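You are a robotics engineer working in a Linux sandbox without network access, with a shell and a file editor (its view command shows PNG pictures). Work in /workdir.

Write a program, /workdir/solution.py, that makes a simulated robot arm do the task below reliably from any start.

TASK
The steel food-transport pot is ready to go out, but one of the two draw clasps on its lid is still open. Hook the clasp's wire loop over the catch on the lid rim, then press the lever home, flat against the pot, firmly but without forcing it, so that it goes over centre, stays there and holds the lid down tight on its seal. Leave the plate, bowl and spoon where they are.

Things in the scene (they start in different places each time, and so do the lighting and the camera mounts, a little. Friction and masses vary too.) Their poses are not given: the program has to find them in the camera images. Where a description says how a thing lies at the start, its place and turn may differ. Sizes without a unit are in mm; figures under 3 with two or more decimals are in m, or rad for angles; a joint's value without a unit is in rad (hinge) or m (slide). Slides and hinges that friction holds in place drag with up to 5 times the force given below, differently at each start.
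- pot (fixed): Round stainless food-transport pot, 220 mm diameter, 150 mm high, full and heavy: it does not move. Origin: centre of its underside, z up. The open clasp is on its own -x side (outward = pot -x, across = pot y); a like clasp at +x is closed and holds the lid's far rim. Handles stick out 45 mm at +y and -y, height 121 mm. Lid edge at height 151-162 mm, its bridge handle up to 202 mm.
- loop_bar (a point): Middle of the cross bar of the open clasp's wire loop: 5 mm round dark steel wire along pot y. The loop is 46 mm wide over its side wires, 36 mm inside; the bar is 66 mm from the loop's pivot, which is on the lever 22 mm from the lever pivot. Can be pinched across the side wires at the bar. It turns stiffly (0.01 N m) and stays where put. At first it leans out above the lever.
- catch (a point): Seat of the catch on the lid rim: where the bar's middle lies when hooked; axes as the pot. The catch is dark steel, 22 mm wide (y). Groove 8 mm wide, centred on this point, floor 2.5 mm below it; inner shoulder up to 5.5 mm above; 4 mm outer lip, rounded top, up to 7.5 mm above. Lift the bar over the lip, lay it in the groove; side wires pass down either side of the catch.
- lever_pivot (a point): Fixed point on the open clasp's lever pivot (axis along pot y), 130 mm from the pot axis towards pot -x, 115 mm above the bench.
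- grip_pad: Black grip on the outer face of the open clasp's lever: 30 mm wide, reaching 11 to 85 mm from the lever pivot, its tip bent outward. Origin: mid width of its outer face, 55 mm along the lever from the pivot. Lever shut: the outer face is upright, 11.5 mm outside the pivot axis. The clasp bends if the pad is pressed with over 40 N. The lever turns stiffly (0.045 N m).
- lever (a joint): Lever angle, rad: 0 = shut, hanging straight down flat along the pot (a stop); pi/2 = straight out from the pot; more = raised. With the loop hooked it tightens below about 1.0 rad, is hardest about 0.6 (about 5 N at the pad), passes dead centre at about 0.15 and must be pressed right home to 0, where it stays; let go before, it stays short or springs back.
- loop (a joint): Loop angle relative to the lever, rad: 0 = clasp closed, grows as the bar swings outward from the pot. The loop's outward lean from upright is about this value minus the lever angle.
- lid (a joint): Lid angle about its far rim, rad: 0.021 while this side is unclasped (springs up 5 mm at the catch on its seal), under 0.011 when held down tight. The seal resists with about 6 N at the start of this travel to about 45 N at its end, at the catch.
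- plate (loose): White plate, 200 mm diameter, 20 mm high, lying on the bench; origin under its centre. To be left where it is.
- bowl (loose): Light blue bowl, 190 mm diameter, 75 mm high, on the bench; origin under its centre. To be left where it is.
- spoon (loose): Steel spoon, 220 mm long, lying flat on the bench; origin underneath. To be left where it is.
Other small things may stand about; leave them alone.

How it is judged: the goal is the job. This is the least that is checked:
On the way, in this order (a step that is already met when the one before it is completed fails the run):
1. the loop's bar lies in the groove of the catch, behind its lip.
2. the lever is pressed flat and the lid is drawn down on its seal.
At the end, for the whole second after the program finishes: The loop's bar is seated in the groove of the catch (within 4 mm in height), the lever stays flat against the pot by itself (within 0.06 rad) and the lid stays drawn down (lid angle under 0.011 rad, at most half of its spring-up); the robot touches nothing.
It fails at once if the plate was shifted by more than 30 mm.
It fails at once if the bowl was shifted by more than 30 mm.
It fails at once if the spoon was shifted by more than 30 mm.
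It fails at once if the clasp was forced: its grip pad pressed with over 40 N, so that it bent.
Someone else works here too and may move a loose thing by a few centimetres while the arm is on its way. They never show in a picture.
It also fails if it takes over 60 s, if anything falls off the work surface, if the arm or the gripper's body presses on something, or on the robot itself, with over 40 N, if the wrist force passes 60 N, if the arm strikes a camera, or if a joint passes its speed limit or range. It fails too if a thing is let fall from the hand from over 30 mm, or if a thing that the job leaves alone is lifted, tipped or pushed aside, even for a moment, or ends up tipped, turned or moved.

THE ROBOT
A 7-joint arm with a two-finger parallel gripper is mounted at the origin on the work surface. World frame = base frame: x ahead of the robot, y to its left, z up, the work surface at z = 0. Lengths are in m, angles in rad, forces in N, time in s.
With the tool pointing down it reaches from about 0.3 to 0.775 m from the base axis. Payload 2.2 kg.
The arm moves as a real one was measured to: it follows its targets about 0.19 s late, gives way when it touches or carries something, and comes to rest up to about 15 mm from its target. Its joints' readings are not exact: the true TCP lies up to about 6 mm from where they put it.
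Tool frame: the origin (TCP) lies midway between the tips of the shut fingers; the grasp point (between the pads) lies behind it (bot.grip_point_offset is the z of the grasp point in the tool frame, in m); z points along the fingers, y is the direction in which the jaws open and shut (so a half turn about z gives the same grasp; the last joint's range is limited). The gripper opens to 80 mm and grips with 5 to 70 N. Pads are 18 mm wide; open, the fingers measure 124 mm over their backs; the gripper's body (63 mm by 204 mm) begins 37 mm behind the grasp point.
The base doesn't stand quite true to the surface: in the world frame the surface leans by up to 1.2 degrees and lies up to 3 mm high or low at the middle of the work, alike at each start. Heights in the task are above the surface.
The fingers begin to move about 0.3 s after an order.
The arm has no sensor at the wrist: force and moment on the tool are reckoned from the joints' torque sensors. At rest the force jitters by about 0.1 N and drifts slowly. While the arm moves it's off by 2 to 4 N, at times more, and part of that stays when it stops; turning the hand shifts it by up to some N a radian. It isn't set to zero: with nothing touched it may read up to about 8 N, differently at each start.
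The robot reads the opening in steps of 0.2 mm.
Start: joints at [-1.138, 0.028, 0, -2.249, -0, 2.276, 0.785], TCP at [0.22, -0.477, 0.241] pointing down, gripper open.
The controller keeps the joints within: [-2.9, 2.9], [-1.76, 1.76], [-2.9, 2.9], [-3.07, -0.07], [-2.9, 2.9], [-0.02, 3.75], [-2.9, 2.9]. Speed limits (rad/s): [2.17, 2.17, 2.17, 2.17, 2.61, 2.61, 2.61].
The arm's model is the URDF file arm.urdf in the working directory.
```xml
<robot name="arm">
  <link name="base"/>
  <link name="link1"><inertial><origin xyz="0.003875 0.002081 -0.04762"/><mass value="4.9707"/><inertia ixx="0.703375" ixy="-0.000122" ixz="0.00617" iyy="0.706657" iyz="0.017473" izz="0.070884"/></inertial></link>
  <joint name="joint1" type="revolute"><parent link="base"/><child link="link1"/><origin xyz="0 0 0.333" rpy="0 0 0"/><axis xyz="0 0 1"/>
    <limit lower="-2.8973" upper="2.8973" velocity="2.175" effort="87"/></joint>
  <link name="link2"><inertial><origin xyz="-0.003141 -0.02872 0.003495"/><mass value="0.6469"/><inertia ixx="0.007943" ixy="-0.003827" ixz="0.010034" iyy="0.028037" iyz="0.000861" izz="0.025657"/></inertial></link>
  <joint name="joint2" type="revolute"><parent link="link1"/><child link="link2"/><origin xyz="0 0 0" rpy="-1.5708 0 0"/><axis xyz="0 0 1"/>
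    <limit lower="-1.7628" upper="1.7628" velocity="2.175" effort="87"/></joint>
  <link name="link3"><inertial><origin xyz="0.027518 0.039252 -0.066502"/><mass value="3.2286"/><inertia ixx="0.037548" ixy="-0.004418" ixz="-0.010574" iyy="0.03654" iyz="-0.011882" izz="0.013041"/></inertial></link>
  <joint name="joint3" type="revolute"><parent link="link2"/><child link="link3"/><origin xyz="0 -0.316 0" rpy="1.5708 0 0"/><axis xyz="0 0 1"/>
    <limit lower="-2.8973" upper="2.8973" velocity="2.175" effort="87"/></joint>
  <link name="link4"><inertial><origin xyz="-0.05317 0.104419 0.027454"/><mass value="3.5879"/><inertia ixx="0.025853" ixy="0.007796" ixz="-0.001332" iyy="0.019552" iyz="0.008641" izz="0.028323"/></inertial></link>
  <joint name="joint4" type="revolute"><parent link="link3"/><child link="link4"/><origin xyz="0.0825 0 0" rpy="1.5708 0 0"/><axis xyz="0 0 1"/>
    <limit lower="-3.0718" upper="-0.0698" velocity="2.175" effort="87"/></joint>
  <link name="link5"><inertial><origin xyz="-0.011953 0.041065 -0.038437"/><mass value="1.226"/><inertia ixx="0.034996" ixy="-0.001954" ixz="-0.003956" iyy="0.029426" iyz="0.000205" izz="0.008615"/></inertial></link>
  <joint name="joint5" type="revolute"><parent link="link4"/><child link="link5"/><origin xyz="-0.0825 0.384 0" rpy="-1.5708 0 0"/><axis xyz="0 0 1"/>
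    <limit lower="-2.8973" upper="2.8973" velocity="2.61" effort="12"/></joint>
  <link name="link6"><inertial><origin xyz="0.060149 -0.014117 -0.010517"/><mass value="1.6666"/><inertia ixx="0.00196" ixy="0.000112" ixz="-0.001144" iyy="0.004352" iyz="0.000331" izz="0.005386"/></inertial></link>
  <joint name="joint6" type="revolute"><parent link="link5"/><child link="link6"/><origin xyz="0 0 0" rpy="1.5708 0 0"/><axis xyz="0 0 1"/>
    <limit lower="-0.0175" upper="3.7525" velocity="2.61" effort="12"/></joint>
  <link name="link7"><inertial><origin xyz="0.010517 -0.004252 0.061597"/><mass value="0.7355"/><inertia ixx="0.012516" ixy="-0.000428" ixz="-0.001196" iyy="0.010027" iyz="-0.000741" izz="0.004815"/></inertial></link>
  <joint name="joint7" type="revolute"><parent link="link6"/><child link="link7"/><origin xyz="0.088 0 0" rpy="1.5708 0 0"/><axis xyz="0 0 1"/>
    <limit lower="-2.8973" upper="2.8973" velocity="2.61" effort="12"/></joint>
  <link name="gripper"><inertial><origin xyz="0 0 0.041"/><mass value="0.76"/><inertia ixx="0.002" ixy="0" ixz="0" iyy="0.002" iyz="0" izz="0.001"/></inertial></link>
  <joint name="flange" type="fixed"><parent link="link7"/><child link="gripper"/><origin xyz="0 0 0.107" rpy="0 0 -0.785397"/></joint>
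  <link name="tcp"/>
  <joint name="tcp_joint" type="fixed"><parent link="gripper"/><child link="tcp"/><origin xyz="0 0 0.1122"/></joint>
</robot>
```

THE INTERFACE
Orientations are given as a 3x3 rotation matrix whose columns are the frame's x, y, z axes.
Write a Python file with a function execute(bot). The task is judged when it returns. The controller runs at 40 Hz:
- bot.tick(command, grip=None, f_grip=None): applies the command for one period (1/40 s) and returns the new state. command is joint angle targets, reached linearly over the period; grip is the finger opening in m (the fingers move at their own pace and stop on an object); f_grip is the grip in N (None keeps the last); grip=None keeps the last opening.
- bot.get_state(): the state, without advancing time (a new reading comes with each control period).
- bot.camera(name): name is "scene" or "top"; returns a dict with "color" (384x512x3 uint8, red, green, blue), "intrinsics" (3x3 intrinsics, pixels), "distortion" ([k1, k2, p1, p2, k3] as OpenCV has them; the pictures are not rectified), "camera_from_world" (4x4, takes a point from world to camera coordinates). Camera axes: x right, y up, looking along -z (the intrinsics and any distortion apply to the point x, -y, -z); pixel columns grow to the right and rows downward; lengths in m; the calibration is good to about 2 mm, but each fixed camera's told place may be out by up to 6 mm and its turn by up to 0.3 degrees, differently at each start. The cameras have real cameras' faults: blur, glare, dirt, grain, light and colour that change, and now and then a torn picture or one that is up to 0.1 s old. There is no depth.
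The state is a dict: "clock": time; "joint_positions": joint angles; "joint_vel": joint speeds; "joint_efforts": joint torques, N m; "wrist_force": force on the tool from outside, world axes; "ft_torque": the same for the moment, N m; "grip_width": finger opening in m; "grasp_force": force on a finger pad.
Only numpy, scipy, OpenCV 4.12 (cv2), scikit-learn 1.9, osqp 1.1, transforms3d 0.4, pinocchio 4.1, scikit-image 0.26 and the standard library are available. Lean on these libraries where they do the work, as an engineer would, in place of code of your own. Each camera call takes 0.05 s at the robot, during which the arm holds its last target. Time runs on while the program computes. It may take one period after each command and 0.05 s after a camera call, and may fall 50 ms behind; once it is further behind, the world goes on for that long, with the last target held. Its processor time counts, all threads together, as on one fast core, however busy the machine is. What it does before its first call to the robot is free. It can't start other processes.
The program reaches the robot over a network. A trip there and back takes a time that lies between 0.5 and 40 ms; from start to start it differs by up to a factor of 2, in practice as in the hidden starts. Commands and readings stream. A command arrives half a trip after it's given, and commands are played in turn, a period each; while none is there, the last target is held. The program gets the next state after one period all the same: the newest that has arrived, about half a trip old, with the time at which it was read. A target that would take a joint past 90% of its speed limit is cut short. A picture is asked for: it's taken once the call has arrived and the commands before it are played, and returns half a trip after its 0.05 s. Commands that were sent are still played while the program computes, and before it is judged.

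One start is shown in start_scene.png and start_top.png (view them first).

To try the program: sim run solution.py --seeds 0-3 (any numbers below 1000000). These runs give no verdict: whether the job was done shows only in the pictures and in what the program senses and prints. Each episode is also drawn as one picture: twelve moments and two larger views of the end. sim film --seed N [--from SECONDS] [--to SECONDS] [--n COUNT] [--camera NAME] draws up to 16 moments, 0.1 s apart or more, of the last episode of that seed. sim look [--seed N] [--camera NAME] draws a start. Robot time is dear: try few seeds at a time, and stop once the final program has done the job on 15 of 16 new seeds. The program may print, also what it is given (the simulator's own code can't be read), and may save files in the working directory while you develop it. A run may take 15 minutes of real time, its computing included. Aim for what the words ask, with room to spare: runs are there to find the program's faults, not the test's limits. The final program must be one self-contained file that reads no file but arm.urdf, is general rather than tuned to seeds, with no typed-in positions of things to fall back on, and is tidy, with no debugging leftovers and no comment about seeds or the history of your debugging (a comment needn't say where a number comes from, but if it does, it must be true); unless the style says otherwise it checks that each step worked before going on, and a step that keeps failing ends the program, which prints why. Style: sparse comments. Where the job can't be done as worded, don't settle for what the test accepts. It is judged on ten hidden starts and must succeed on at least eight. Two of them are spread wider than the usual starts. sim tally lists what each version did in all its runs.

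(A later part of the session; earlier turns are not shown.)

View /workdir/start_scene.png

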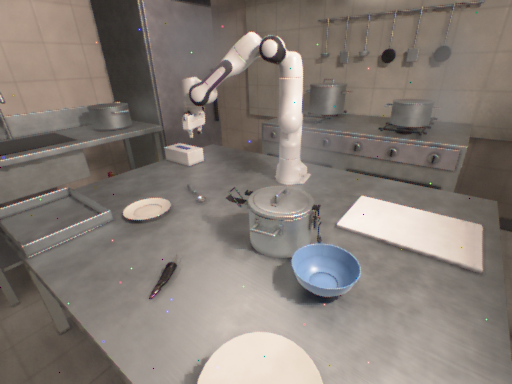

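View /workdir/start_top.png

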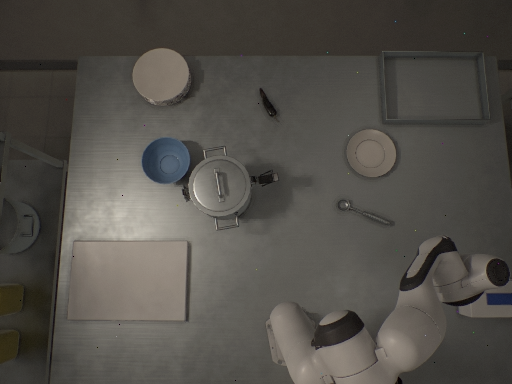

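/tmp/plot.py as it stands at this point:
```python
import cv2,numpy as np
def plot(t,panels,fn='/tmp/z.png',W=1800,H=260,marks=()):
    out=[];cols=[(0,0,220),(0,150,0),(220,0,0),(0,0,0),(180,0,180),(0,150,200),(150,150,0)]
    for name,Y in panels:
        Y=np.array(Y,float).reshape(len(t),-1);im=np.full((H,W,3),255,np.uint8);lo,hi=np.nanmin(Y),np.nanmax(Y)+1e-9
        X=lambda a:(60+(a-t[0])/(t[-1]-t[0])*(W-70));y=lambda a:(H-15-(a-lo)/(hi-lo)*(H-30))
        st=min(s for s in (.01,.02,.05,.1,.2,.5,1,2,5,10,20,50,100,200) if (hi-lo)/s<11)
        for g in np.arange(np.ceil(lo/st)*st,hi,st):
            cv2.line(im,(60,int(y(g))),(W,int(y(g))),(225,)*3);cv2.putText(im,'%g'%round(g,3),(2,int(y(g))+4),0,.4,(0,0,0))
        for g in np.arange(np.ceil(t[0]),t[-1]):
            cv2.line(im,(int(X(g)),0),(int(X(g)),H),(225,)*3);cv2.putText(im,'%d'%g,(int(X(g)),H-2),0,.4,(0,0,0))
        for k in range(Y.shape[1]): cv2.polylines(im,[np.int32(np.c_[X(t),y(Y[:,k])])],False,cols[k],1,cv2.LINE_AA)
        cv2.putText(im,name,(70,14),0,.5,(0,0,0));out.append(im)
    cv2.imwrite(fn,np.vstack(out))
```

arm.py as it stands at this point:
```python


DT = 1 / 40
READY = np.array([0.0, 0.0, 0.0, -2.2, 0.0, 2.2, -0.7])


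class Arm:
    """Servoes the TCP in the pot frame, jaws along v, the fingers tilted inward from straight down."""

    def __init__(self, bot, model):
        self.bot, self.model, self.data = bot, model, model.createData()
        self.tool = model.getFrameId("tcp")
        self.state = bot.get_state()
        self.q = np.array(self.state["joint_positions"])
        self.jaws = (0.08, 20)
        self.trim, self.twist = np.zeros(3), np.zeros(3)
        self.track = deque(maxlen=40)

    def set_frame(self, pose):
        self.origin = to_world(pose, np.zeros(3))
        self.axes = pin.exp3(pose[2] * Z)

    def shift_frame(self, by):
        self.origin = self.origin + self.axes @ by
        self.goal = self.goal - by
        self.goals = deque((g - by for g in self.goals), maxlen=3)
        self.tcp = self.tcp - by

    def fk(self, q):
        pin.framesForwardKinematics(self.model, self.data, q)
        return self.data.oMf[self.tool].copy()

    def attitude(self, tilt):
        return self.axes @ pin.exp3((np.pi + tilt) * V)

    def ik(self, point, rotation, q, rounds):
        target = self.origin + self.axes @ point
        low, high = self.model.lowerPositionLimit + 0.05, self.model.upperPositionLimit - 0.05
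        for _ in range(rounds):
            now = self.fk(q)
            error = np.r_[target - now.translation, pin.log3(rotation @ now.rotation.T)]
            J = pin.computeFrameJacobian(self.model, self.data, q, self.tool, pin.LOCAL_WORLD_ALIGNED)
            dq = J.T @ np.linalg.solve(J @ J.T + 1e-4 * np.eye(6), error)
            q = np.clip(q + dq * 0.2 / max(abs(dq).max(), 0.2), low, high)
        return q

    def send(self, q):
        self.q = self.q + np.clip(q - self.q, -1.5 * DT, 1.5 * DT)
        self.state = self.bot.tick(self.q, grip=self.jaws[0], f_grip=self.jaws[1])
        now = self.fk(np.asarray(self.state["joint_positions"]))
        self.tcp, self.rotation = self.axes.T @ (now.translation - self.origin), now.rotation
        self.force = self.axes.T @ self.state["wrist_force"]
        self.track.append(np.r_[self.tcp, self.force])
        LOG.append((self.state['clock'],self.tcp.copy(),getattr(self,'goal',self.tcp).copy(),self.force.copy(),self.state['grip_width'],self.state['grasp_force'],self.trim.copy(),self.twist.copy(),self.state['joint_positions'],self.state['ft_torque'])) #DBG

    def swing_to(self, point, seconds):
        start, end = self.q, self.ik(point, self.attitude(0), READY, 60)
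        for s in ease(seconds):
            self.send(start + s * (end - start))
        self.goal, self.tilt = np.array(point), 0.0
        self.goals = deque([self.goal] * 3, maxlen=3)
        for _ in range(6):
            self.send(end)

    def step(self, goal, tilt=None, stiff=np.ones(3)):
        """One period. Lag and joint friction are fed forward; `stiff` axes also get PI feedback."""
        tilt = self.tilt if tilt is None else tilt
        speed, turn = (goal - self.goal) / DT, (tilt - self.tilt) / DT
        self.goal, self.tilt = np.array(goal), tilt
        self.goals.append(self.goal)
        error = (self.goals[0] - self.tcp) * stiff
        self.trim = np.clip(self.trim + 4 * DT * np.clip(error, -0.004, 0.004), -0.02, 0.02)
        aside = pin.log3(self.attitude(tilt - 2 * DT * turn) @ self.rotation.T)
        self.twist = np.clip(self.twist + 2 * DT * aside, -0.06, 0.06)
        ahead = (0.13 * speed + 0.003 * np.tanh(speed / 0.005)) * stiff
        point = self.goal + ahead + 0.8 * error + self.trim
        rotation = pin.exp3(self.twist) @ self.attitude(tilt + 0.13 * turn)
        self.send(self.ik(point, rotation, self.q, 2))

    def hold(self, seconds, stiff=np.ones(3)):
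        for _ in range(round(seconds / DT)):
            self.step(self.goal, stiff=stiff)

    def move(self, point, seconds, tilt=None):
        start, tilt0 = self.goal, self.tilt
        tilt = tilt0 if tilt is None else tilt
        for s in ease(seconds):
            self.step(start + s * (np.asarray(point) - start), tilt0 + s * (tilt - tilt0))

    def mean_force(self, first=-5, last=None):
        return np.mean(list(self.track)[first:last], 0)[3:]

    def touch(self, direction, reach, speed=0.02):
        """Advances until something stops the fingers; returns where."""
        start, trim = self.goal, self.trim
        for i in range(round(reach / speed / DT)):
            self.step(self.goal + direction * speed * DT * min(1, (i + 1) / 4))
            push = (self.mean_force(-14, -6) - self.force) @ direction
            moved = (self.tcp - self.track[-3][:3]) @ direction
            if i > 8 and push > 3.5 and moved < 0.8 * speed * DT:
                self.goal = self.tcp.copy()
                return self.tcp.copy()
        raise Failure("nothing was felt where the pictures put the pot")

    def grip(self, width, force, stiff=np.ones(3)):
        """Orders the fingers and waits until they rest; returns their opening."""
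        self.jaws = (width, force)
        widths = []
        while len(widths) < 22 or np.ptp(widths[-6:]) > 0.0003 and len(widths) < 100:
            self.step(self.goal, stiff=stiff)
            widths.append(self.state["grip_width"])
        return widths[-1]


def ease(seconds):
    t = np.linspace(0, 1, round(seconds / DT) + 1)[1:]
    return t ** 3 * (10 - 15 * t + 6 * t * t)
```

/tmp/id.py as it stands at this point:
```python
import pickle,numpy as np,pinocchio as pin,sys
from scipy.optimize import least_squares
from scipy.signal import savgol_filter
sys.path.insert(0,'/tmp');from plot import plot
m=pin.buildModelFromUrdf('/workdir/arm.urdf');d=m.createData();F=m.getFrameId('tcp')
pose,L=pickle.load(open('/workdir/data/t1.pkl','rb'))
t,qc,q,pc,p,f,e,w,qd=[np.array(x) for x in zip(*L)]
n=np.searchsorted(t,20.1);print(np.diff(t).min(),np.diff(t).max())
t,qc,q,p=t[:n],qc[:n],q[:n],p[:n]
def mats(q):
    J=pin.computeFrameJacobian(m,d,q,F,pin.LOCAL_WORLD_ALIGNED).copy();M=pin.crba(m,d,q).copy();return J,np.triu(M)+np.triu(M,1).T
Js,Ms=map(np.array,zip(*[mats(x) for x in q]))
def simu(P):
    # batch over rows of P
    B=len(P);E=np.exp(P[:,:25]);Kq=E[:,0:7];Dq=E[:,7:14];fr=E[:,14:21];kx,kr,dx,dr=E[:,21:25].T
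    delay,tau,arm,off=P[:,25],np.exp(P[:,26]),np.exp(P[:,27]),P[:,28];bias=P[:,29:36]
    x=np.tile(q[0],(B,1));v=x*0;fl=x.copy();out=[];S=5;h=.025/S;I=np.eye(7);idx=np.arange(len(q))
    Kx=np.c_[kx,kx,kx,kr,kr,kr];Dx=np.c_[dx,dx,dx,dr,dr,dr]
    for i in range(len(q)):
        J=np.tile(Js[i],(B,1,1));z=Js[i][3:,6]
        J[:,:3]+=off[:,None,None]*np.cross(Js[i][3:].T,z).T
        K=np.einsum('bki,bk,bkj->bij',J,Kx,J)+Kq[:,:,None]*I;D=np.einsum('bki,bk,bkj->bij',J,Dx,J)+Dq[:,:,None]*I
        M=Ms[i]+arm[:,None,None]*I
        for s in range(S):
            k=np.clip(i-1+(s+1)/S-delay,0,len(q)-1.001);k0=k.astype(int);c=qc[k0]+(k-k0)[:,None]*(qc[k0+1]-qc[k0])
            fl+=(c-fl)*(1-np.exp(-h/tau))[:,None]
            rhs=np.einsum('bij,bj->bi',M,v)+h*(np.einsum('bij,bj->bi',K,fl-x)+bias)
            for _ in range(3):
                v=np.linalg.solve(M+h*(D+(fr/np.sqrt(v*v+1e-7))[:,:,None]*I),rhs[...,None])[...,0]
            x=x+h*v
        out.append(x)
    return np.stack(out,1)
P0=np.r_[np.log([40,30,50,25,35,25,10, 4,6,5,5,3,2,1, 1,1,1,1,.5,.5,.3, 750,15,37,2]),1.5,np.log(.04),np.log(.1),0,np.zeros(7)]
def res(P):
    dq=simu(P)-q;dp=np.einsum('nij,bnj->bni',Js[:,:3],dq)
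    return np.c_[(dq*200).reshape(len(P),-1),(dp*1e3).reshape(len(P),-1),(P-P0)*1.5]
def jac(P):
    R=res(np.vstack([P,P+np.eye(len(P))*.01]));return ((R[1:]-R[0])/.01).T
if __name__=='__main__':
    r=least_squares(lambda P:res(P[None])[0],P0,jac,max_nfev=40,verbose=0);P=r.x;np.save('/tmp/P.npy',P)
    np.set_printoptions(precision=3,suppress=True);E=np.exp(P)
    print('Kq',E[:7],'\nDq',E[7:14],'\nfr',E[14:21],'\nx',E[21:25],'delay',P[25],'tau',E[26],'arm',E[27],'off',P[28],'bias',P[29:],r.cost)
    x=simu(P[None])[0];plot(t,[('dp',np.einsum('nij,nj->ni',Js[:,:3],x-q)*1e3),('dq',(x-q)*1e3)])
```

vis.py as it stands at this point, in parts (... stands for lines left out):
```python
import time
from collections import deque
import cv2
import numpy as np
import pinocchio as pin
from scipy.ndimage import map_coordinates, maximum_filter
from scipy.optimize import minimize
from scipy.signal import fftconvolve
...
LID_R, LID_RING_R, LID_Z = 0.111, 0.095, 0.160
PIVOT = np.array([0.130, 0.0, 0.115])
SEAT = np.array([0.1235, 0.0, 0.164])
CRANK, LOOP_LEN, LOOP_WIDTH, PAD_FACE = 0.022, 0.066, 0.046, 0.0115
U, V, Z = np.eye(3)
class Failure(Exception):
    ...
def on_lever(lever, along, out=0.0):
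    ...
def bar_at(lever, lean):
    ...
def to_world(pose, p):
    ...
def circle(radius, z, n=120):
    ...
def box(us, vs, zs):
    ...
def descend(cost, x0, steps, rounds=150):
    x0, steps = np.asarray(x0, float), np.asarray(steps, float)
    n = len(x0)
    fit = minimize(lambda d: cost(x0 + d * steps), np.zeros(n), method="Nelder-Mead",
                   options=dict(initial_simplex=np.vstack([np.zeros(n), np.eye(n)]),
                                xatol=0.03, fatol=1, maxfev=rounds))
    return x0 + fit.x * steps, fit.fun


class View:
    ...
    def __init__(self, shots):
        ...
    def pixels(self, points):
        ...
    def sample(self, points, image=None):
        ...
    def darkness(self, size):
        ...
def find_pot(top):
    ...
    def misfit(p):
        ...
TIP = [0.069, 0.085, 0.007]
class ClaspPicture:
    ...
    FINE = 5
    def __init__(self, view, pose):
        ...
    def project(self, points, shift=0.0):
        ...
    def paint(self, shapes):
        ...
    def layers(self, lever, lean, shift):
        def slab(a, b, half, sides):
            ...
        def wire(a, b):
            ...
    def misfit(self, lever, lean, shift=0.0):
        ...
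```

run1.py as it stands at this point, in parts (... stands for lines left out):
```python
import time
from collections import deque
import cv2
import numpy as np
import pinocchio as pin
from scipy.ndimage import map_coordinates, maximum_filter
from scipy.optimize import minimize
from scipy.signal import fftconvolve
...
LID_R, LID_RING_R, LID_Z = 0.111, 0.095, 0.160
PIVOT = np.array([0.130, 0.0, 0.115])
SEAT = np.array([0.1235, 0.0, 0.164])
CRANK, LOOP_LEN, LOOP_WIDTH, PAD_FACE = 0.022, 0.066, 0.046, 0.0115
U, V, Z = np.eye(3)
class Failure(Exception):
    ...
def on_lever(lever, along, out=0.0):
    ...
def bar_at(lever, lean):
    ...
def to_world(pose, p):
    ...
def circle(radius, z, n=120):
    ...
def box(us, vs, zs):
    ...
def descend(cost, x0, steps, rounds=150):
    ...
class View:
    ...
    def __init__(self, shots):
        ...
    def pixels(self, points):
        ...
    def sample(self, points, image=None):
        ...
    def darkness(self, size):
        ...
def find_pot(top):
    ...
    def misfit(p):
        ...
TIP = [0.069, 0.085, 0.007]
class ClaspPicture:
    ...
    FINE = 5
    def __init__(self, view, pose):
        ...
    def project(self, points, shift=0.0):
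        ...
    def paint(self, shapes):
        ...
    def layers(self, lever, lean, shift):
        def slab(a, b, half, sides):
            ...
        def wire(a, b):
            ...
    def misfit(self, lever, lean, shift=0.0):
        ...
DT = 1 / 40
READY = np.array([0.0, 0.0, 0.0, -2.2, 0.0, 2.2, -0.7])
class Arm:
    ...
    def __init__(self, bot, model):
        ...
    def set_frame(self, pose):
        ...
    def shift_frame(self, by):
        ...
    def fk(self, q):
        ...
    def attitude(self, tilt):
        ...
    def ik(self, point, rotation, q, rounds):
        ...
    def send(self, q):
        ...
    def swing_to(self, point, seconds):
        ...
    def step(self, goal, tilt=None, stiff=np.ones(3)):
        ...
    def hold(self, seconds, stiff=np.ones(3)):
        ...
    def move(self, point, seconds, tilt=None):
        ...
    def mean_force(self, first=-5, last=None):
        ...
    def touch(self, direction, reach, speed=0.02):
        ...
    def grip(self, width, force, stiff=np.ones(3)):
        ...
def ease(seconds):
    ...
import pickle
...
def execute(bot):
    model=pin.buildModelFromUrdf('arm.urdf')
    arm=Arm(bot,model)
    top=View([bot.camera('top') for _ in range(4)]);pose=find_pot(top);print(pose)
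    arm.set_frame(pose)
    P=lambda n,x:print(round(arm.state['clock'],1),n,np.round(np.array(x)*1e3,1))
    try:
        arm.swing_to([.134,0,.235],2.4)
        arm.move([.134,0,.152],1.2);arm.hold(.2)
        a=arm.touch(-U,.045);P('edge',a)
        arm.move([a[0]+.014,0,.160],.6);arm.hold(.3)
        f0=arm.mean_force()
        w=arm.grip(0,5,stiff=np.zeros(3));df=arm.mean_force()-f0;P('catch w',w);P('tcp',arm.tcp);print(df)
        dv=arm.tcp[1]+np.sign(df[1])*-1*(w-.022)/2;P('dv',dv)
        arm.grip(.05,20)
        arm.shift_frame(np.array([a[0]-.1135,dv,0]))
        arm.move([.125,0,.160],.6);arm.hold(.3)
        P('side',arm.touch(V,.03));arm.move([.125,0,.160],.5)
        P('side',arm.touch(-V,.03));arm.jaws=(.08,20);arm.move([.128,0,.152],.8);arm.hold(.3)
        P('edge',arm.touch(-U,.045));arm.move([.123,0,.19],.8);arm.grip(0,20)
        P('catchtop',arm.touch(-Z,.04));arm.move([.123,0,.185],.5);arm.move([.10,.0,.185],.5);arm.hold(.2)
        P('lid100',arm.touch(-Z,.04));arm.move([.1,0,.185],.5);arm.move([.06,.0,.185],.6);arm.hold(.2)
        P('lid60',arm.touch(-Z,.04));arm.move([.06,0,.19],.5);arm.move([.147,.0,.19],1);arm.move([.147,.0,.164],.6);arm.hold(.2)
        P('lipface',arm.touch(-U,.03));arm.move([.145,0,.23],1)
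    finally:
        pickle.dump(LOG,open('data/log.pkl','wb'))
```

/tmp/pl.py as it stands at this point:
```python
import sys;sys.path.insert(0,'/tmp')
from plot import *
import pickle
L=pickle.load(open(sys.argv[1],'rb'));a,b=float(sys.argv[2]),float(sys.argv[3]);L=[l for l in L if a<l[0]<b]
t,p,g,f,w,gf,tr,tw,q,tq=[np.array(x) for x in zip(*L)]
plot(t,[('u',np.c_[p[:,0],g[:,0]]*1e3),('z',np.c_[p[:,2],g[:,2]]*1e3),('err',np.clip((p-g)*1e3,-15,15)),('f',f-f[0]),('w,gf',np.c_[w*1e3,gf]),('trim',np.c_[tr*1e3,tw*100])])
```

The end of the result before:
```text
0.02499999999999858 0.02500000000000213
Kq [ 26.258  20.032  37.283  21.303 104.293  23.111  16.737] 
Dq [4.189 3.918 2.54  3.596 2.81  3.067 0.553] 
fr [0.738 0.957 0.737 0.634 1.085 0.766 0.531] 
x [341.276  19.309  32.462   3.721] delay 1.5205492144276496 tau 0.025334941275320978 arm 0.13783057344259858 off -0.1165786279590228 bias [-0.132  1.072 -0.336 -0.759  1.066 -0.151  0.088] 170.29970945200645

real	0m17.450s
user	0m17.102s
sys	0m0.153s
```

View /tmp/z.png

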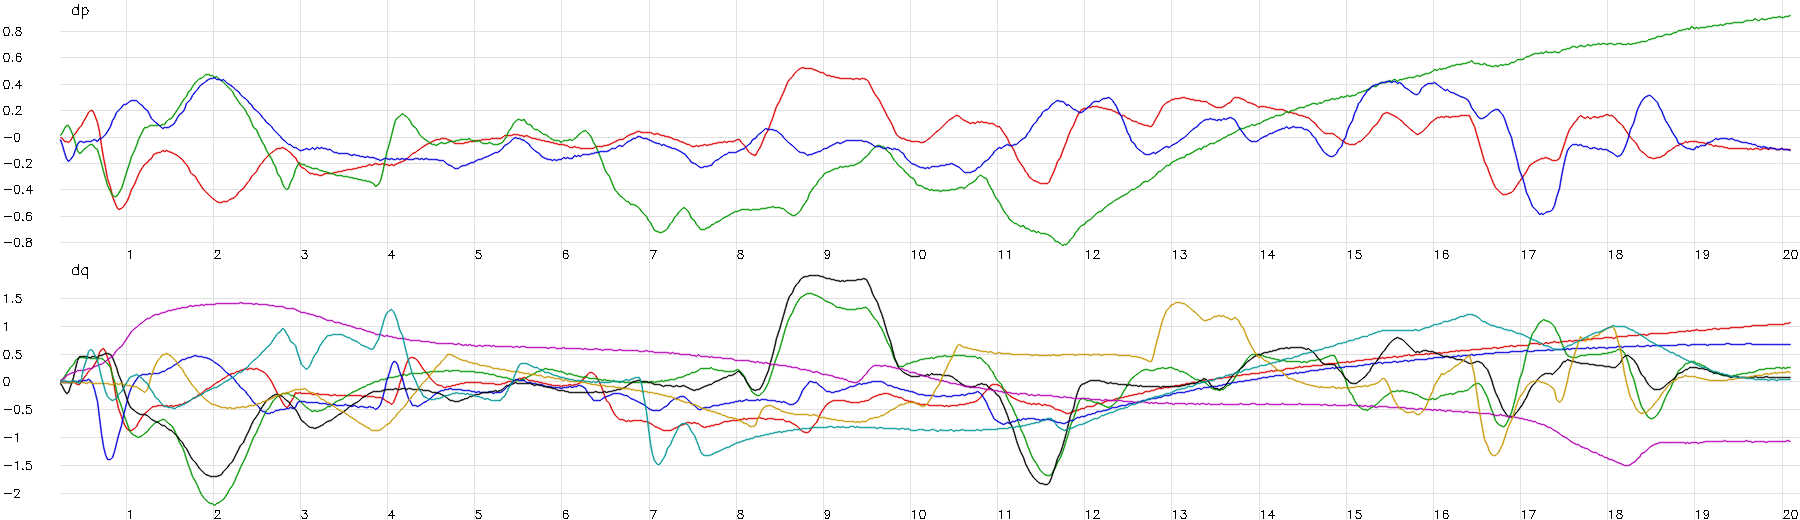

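```bash
cd /workdir; cat > /tmp/id2.py <<'E'
import sys;sys.path.insert(0,'/tmp')
import id as I
from id import *
P0=I.P0;P0[21]=np.log(400);P0[28]=-.1122
free=np.r_[14:21,25,26,27,29:36]
def full(X):
    P=np.tile(P0,(len(X),1));P[:,free]=X;return P
def jac(x):
    R=res(full(np.vstack([x,x+np.eye(len(x))*.01])));return ((R[1:]-R[0])/.01).T
r=least_squares(lambda x:res(full(x[None]))[0],P0[free],jac,max_nfev=30);P=full(r.x[None])[0];E=np.exp(P)
np.set_printoptions(precision=3,suppress=True)
print('fr',E[14:21],'delay',P[25],'tau',E[26],'arm',E[27],'bias',P[29:],r.cost)
E
OMP_NUM_THREADS=1 python /tmp/id2.py
python - <<'E'
s=open('/workdir/arm.py').read()
a=s.index('    def swing_to');b=s.index('    def hold')
s=s[:a]+'''    def swing_to(self, point, seconds):
        start, end = self.ref, self.ik(point, self.attitude(0), READY, 60)
        self.goal, self.tilt = np.array(point), 0.0
        for s in ease(seconds):
            self.servo(start + s * (end - start))

    def servo(self, ref, soft=np.zeros(3), push=np.zeros(3)):
        """One period of joint tracking. Along `soft` axes errors are tolerated; `push` adds a force."""
        speed = self.speed + G[0] * ((ref - self.ref) / DT - self.speed)
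        accel = (speed - self.speed) / DT
        self.ref, self.speed = ref, speed
        self.refs.append((ref, speed))
        q = np.asarray(self.state["joint_positions"])
        J = pin.computeFrameJacobian(self.model, self.data, q, self.flange, pin.LOCAL_WORLD_ALIGNED)
        Jt = pin.computeFrameJacobian(self.model, self.data, q, self.tool, pin.LOCAL_WORLD_ALIGNED)
        spring = np.diag(JOINT_SPRING) + J.T @ np.diag(HAND_SPRING) @ J
        damper = np.diag(JOINT_DAMPER) + J.T @ np.diag(HAND_DAMPER) @ J
        mass = pin.crba(self.model, self.data, q) + 0.12 * np.eye(7)
        along = self.axes.T @ Jt[:3]
        keep = np.eye(7) - np.linalg.pinv(Jt)[:, :3] @ self.axes @ np.diag(soft) @ along
        error = keep @ (self.refs[0][0] - q)
        slip = keep @ (self.refs[0][1] - self.state["joint_vel"])
        self.trim = np.clip(self.trim + G[1] * DT * spring @ error, -TRIM, TRIM)
        torque = (G[2] * mass @ accel + damper @ speed + G[3] * FRICTION * np.tanh((speed + G[4] * error) / G[5])
                  + G[6] * spring @ error + G[7] * mass @ slip + self.trim + along.T @ push)
        self.send(ref + np.linalg.solve(spring, torque))

    def step(self, goal, tilt=None, **how):
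        self.goal, self.tilt = np.array(goal), self.tilt if tilt is None else tilt
        self.servo(self.ik(self.goal, self.attitude(self.tilt), self.ref, 2), **how)

'''+s[b:]
s=s.replace('''-0.7])
''','''-0.7])
# The arm's give, as springs, dampers and friction that reproduce its logged motion.
JOINT_SPRING, HAND_SPRING = [40, 30, 50, 25, 35, 25, 10], [400, 400, 400, 15, 15, 15]
JOINT_DAMPER, HAND_DAMPER = [4, 6, 5, 5, 3, 2, 1], [37, 37, 37, 2, 2, 2]
FRICTION = np.array([0.85, 1.1, 0.85, 0.8, 0.6, 0.7, 0.45])
TRIM = np.array([4, 5, 4, 4, 2, 2, 1])
G=[.7,2,1,.8,3,.01,.3,2]
''')
s=s.replace('''        self.trim, self.twist = np.zeros(3), np.zeros(3)
''','''        self.ref, self.speed, self.trim = self.q, np.zeros(7), np.zeros(7)
        self.refs = deque(maxlen=4)
''').replace('''        self.tool = model.getFrameId("tcp")''','''        self.tool, self.flange = model.getFrameId("tcp"), model.getFrameId("gripper")''')
s=s.replace('''        self.goals = deque((g - by for g in self.goals), maxlen=3)
''','').replace("self.trim.copy(),self.twist.copy(),","self.trim.copy(),self.q.copy(),")
s=s.replace('''stiff=np.ones(3)):
        for _ in range(round(seconds / DT)):
            self.step(self.goal, stiff=stiff)''','''**how):
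        for _ in range(round(seconds / DT)):
            self.step(self.goal, **how)''').replace('stiff=np.ones(3)','**how').replace('stiff=stiff','**how')
open('/workdir/arm.py','w').write(s)
E
cat > /tmp/tune.py <<'E'
import sys;sys.path.insert(0,'/tmp')
from plot import plot
LOG=[]
exec(open('/workdir/vis.py').read()+open('/workdir/arm.py').read())
model=pin.buildModelFromUrdf('/workdir/arm.urdf');F0=FRICTION.copy()
class Fake:
    def __init__(s,seed):
        r=s.r=np.random.default_rng(seed);s.fr=F0*r.uniform(.7,1.3,7);s.bias=r.normal(0,.6,7)*[.2,1.5,.3,1,.2,.2,.05];s.delay=[2.,3.2,2.6,3.6][seed%4]
        s.d=model.createData();s.q=np.array([-.3,.03,0,-2.25,0,2.27,-.5]);s.v=np.zeros(7);s.c=[s.q]*8;s.t=0;s.F=model.getFrameId('gripper');s.ks=r.uniform(.9,1.1)
    def get_state(s): return dict(clock=s.t,joint_positions=s.q+s.r.normal(0,1e-5,7),joint_vel=s.v+s.r.normal(0,.002,7),wrist_force=np.zeros(3),ft_torque=np.zeros(3),grip_width=0,grasp_force=0)
    def tick(s,c,**k):
        s.c=s.c[1:]+[c];J=pin.computeFrameJacobian(model,s.d,s.q,s.F,pin.LOCAL_WORLD_ALIGNED)
        K=s.ks*(np.diag(JOINT_SPRING)+J.T@np.diag(HAND_SPRING)@J);D=np.diag(JOINT_DAMPER)+J.T@np.diag(HAND_DAMPER)@J;M=pin.crba(model,s.d,s.q)+.12*np.eye(7);h=DT/3
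        for i in range(3):
            k=6+(i+1)/3-s.delay;k0=int(k);c=s.c[k0]+(k-k0)*(s.c[k0+1]-s.c[k0]);rhs=M@s.v+h*(K@(c-s.q)+s.bias);v=s.v
            for _ in range(5): v=np.linalg.solve(M+h*(D+np.diag(s.fr/np.sqrt(v*v+1e-7))),rhs)
            s.v=v;s.q=s.q+h*v
        s.t+=DT;return s.get_state()
def run(seed):
    LOG.clear();a=Arm(Fake(seed),model);a.set_frame((.48+.05*(seed%4),.13,4.4+.2*(seed%4)))
    a.swing_to([.134,0,.235],1.6);LOG.clear()
    a.move([.134,0,.152],1.2);a.hold(.2)
    for _ in range(40):a.step(a.goal-U*.02*DT)
    a.move([.128,0,.16],.6);a.hold(.6);a.move([.123,0,.19],.8);a.hold(.4)
    for _ in range(35):a.step(a.goal-Z*.02*DT)
    a.move([.15,0,.21],.8);a.move([.19,0,.165],1);a.hold(.6);a.move([.12,0,.175],2);a.hold(.6)
    t=np.array([l[0] for l in LOG]);p=np.array([l[1] for l in LOG]);g=np.array([l[2] for l in LOG])
    return t[3:],(p[3:]-g[:-3])*1e3,p[3:]*1e3
def cost(x):
    G[:]=np.exp(x);G[0]=min(G[0],1);c=0
    for s in range(4):
        t,e,p=run(s);sp=np.linalg.norm(np.gradient(p-e,axis=0),axis=1)/DT
        c+=((e**2).sum(1)/(1+sp/20)**2).mean()+.5*(np.diff(e,axis=0)**2).sum(1).mean()
    return c/4
if __name__=='__main__':
    x0=np.log(G);print(cost(x0))
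    r=minimize(cost,x0,method='Nelder-Mead',options=dict(maxfev=220,initial_simplex=np.vstack([x0,x0+np.eye(8)*.3])));print(r.fun,np.exp(r.x).round(3));cost(r.x)
    R=[run(s) for s in range(4,8)];plot(R[0][0],[('p',R[0][2])]+[('e',r[1]) for r in R])
E
time OMP_NUM_THREADS=1 python /tmp/tune.py
```

View /tmp/z.png

```text
0.02499999999999858 0.02500000000000213
fr [0.947 1.135 0.825 0.737 0.388 0.777 0.355] delay 2.4965570220703217 tau 0.022704168878090195 arm 0.02910843472780549 bias [-0.11   1.3   -0.368 -0.887  0.466 -0.171  0.077] 571.7953880222407
0.7555871126237289
0.16616349024325391 [2.916 1.636 1.106 0.832 0.752 0.    1.216 8.971]

real	2m25.575s
user	2m25.274s
sys	0m0.111s
```

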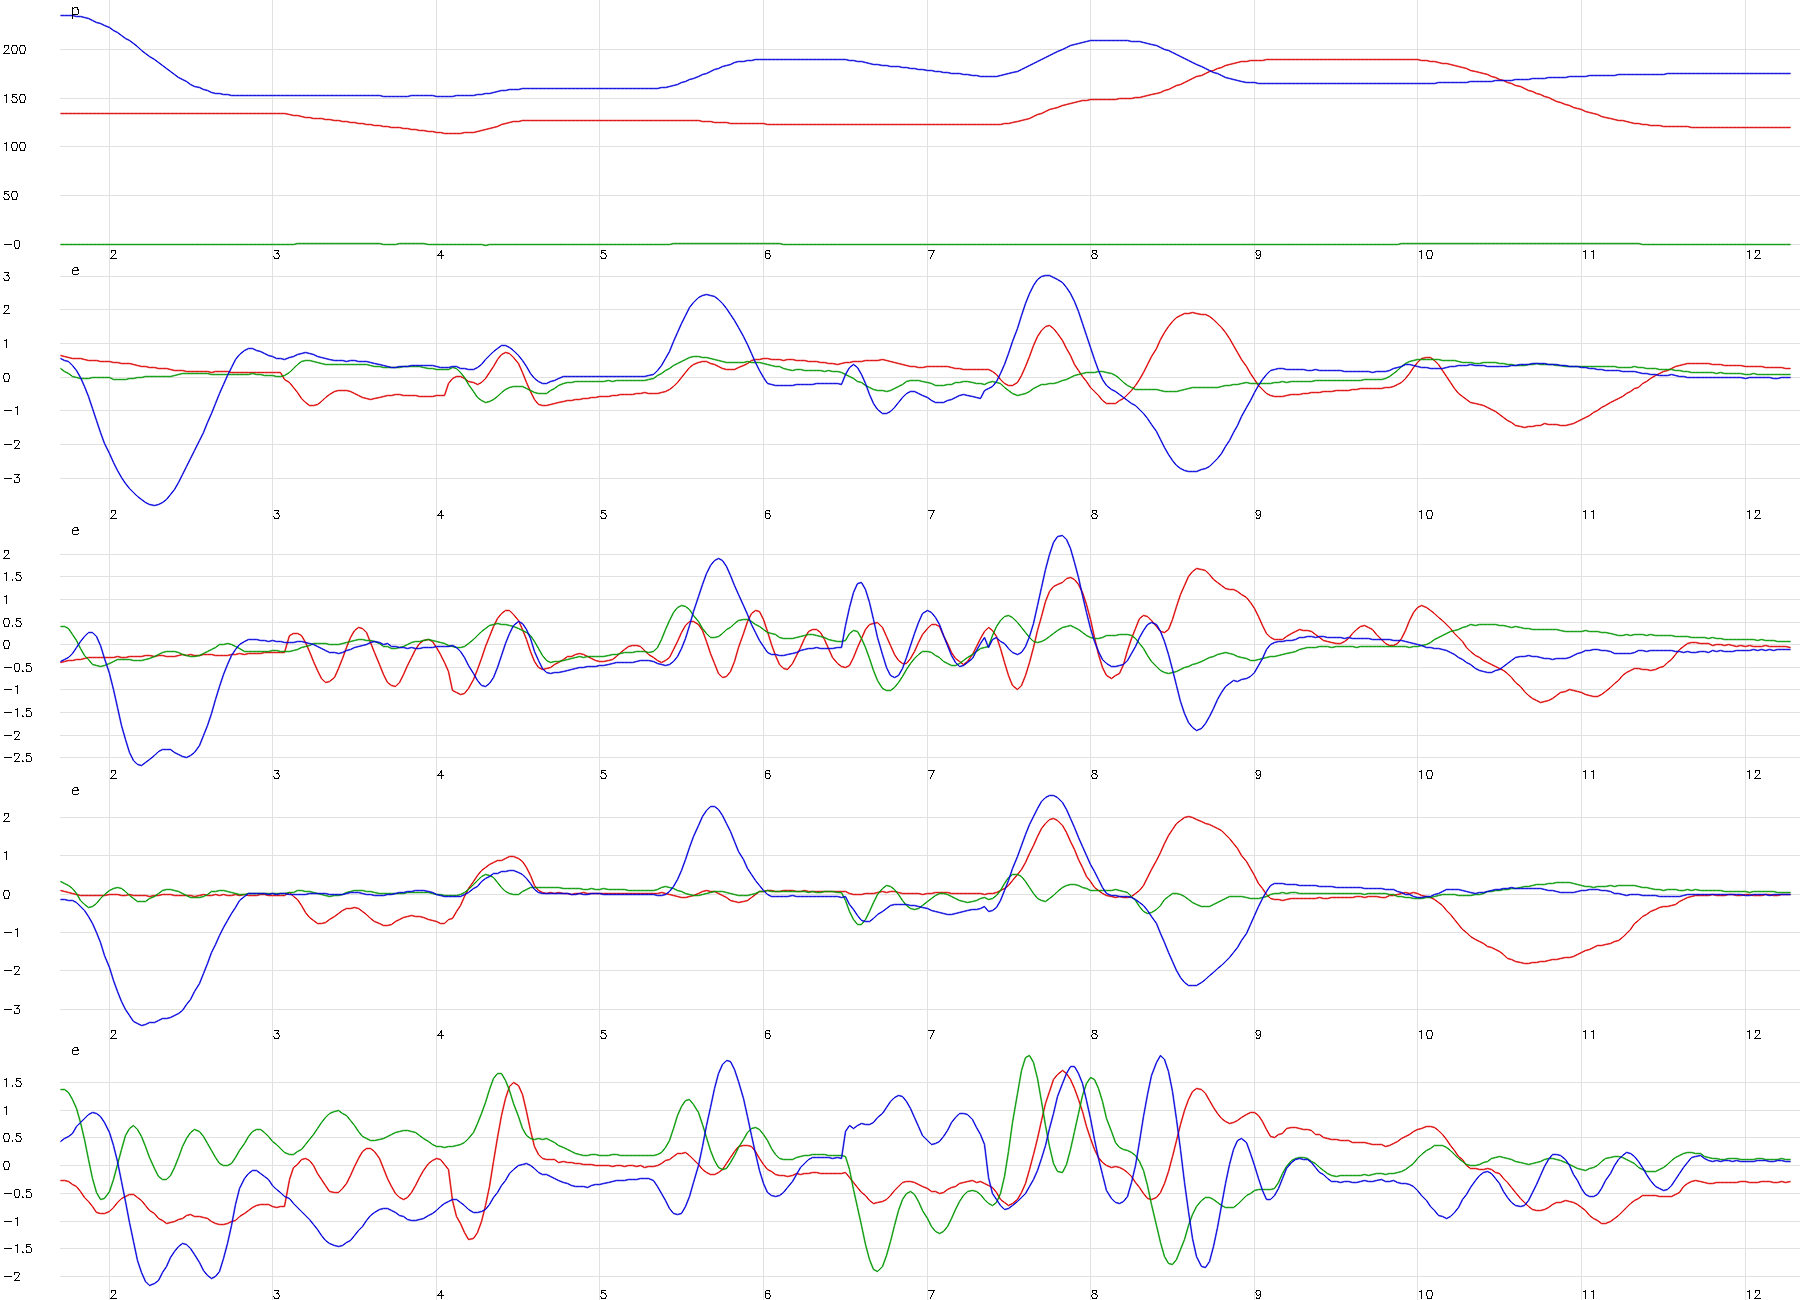

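```bash
cd /workdir; sed -i 's/^G=.*/G=[1,1.8,1,.75,1.5,.003,.6,5]/; s/deque(maxlen=4)/deque(maxlen=5)/' arm.py
cat >> vis.py <<'E'


def find_clasp(top, scene, pose):
    """The lever's angle and the loop's lean."""
    above, aside = ClaspPicture(top, pose), ClaspPicture(scene, pose)
    guess = min(((a, b) for a in np.arange(0.9, 2.4, 0.15) for b in np.arange(-0.5, 1.4, 0.1)),
                key=lambda p: above.misfit(*p))
    fit, _ = descend(lambda p: above.misfit(p[0], p[1], p[2:]), [*guess, 0, 0], [0.1, 0.06, 0.4, 0.4])
    shift = min((np.array([a, b]) for a in range(-5, 6) for b in range(-5, 6)),
                key=lambda s: aside.misfit(*fit[:2], s))
    fit, _ = descend(lambda p: above.misfit(p[0], p[1], p[2:4]) + 0.3 * aside.misfit(p[0], p[1], p[4:]),
                     [*fit, *shift], [0.06, 0.04, 0.2, 0.2, 0.5, 0.5], 200)
    return fit[:2]
E
cat > t3.py <<'E'
import pickle
LOG=[]
def execute(bot):
    model=pin.buildModelFromUrdf('arm.urdf')
    arm=Arm(bot,model)
    top,scene=(View([bot.camera(n) for _ in range(4)]) for n in ('top','scene'));pose=find_pot(top)
    lever,lean=find_clasp(top,scene,pose);print(pose,lever,lean)
    arm.set_frame(pose)
    P=lambda n,x:print(round(arm.state['clock'],1),n,np.round(np.array(x)*1e3,1))
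    try:
        arm.swing_to([.085,0,.25],2.2)
        arm.move([.085,0,.182],.9)
        a=arm.touch(-Z,.03);P('lid',a)
        arm.shift_frame((a[2]-.166)*Z)
        arm.move([.09,0,.178],.4);arm.move([.134,0,.178],.6);arm.move([.132,0,.156],.5)
        a=arm.touch(-U,.045);P('edge',a)
        arm.move([a[0]+.014,0,.159],.5)
        arm.jaws=(0,15)
        for _ in range(50): arm.step(np.r_[arm.goal[0],arm.tcp[1],arm.goal[2]],soft=V)
        P('w',arm.state['grip_width']);P('tcp',arm.tcp);dv=arm.tcp[1]
        du=a[0]-(np.sqrt(.110**2-(.04-abs(a[1]-dv))**2)+.009);P('du,dv',[du,dv])
        arm.shift_frame(np.array([du,dv,0]))
        arm.grip(.08,20)
        bar=bar_at(lever,lean);P('bar',bar)
        arm.move(bar-.007*Z,1.2);arm.hold(.2)
        f0=arm.mean_force()
        P('w',arm.grip(0,20));print(arm.mean_force()-f0)
        def tcp(l,n): return on_lever(l,CRANK)+.063*np.array([np.sin(n),0,np.cos(n)])
        off=arm.goal-tcp(lever,lean);P('off',off)
        for s in ease(1.6): arm.step(tcp(lever+s*(1.8-lever),lean+s*(-.1-lean))+off)
        arm.hold(.3)
        for s in ease(1.): arm.step(tcp(1.8,-.1+s*(-.43+.1))+off)
        arm.hold(.3);P('over',arm.tcp)
        for i in range(100):
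            arm.step(arm.goal-Z*.015*DT)
            if (arm.force-f0)[2]>20:break
        P('down',arm.tcp);print(arm.force-f0)
        arm.goal=arm.tcp-.001*Z
        for sg in (1,-1):
            f1=arm.mean_force()
            for i in range(100):
                arm.step(arm.goal+sg*U*.01*DT,soft=Z)
                if (arm.force-f0)[0]*-sg>12:break
            P('wall',arm.tcp);print(arm.force-f0)
        arm.goal=arm.tcp+.001*U
        arm.hold(.3)
        arm.grip(.08,20)
        arm.move([.16,0,.22],.8);arm.move([.32,0,.2],1.5,tilt=.8);arm.hold(.3)
        pickle.dump({n:[bot.camera(n) for _ in range(4)] for n in ('top','scene')},open('data/after.pkl','wb'))
    finally:
        pickle.dump(LOG,open('data/log.pkl','wb'))
E
sed -i "s/,('trim',np.c_\[tr\*1e3,tw\*100\])/,('trim',tr)/" /tmp/pl.py
cat vis.py arm.py t3.py > run1.py; sim run run1.py --seeds 0; python /tmp/pl.py data/log.pkl 2.9 60
```

View /tmp/z.png

```text
seed 0: ran (26.27 s, 0.32 s of it while the program computed)
  peaks (forces smoothed over 0.04 s; joint_speed as a share of its limit): {'wrist_N': 20.36, 'joint_speed': 0.58}
  printed:
    [0.60120426 0.13908376 4.37156503] 1.8792503084231054 0.43041809269175846
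    4.7 lid [ 8.490e+01 -1.000e-01  1.691e+02]
    7.2 edge [1.156e+02 1.000e-01 1.559e+02]
    8.9 w 22.2
    8.9 tcp [129.5   2.4 158.9]
    8.9 du,dv [3.2 2.4]
    10.1 bar [178.5   0.  181.7]
    12.3 w 44.9
    [-0.05693409  0.1369966  -0.0770864 ]
    12.3 off [ 1.3  0.  -4.3]
    15.5 over [1.246e+02 1.000e-01 1.753e+02]
    16.9 down [ 1.240e+02 -1.000e-01  1.601e+02]
    [-1.09983377 -3.37316368 21.99689963]
    18.2 wall [ 1.275e+02 -1.000e-01  1.605e+02]
    [-12.21689004  -0.83662683  11.08446774]
    20.7 wall [1.236e+02 1.000e-01 1.598e+02]
    [ 8.71863148 -1.73223595 12.95768669]
seed 0 drawn, picture: /workdir/pics/film_19_0.png
1 run
```

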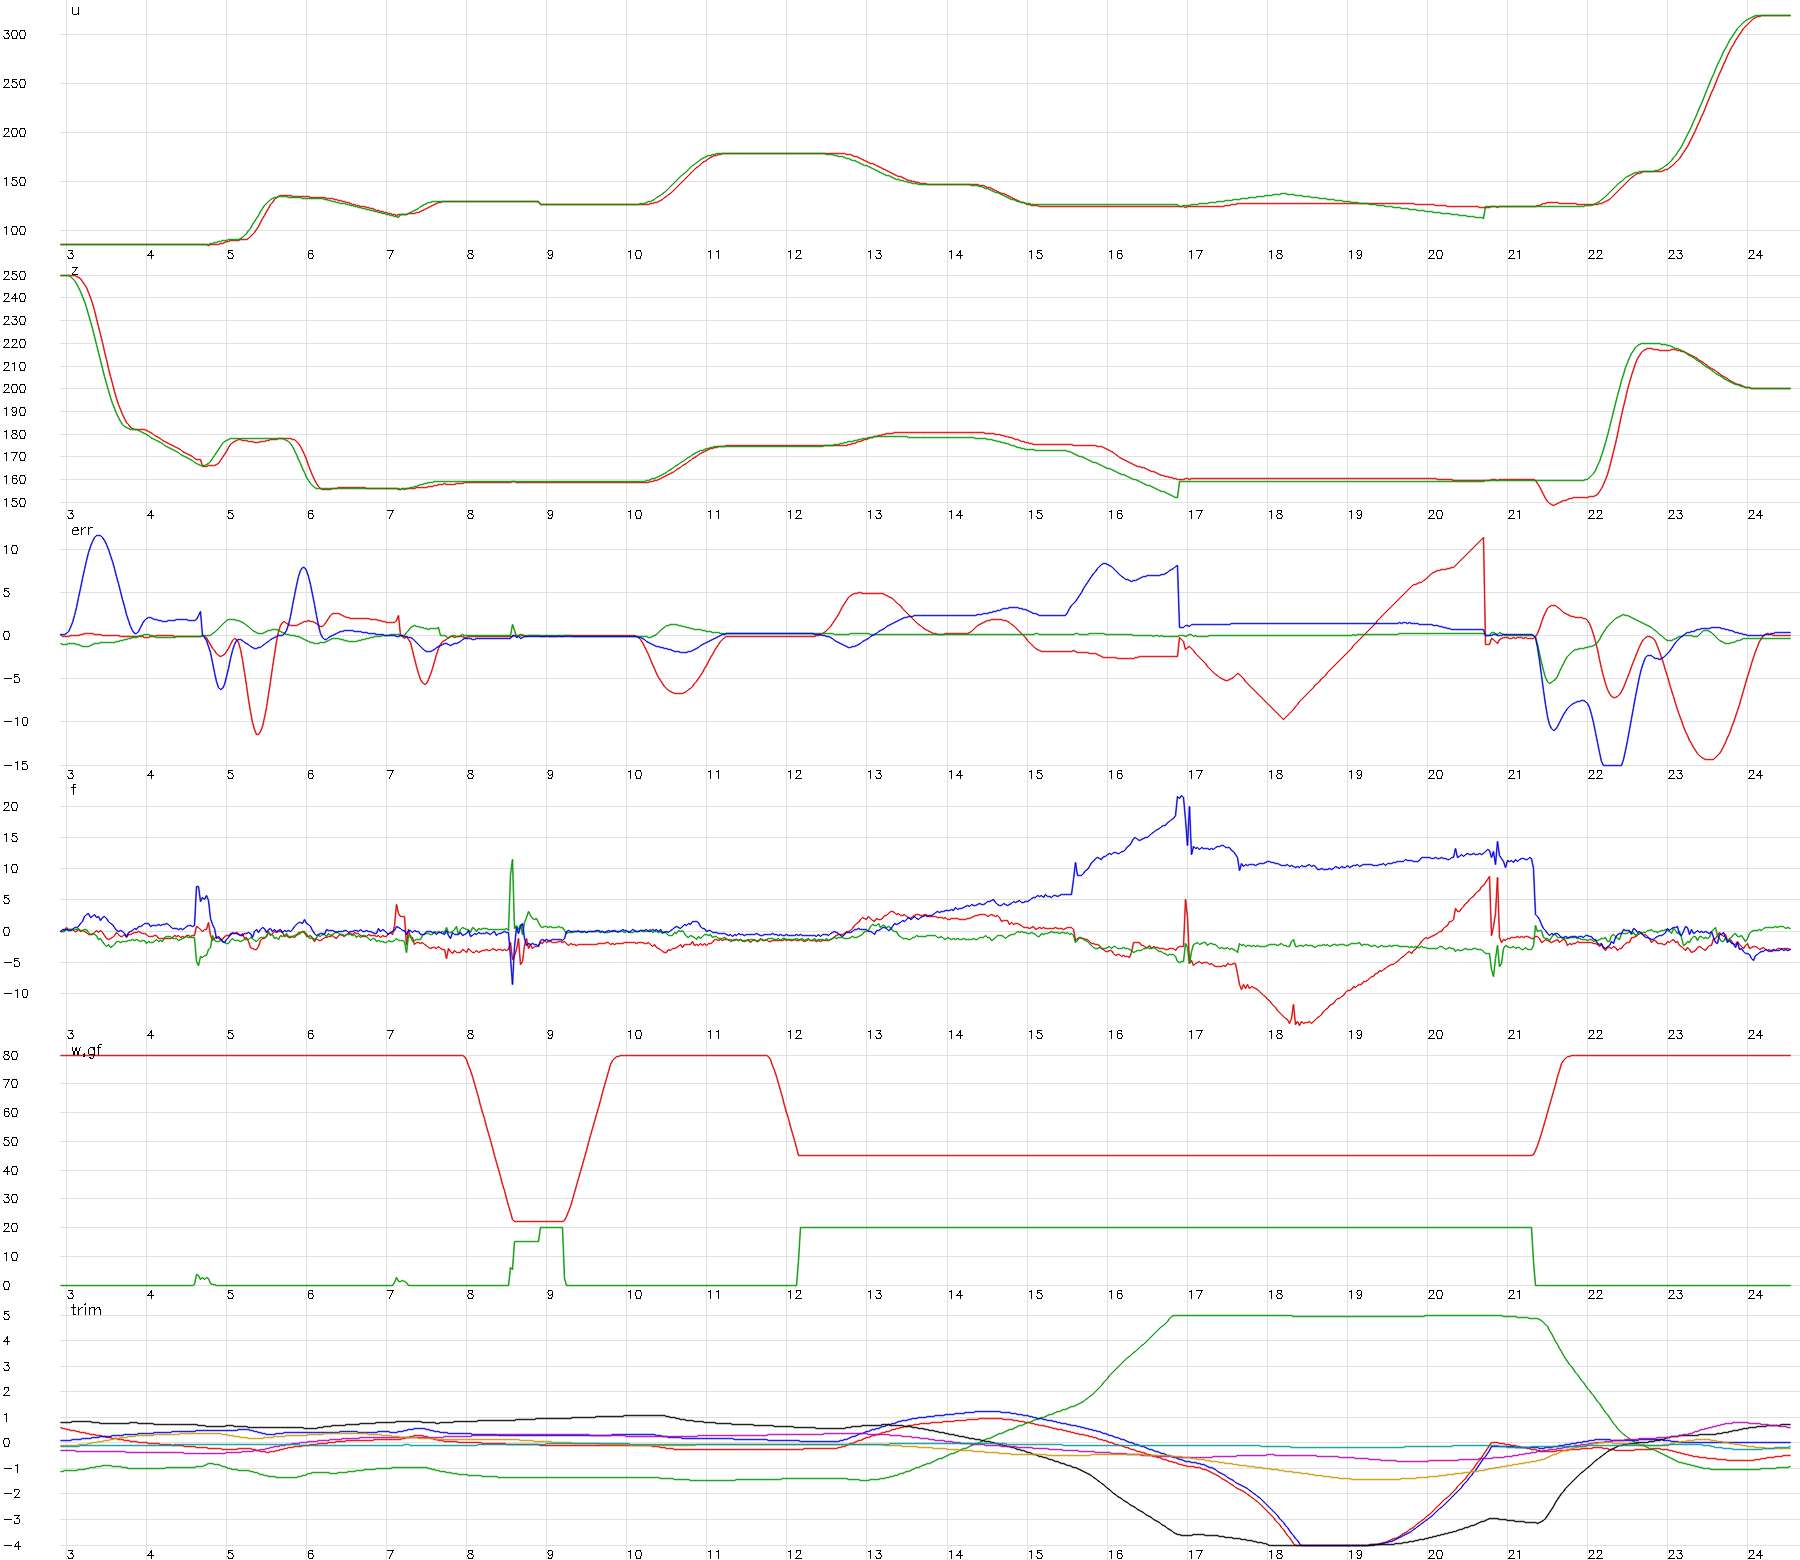

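```bash
cd /workdir; python -c "
import cv2,pickle,numpy as np
d=pickle.load(open('data/after.pkl','rb'))
f=lambda n,y,x:cv2.resize(np.median([s['color'] for s in d[n]],0).astype(np.uint8)[y:y+170,x:x+180,::-1],None,fx=5,fy=5,interpolation=cv2.INTER_CUBIC)
cv2.imwrite('/tmp/z.png',cv2.hconcat([f('top',110,200),f('scene',90,140)]))"
```

View /tmp/z.png

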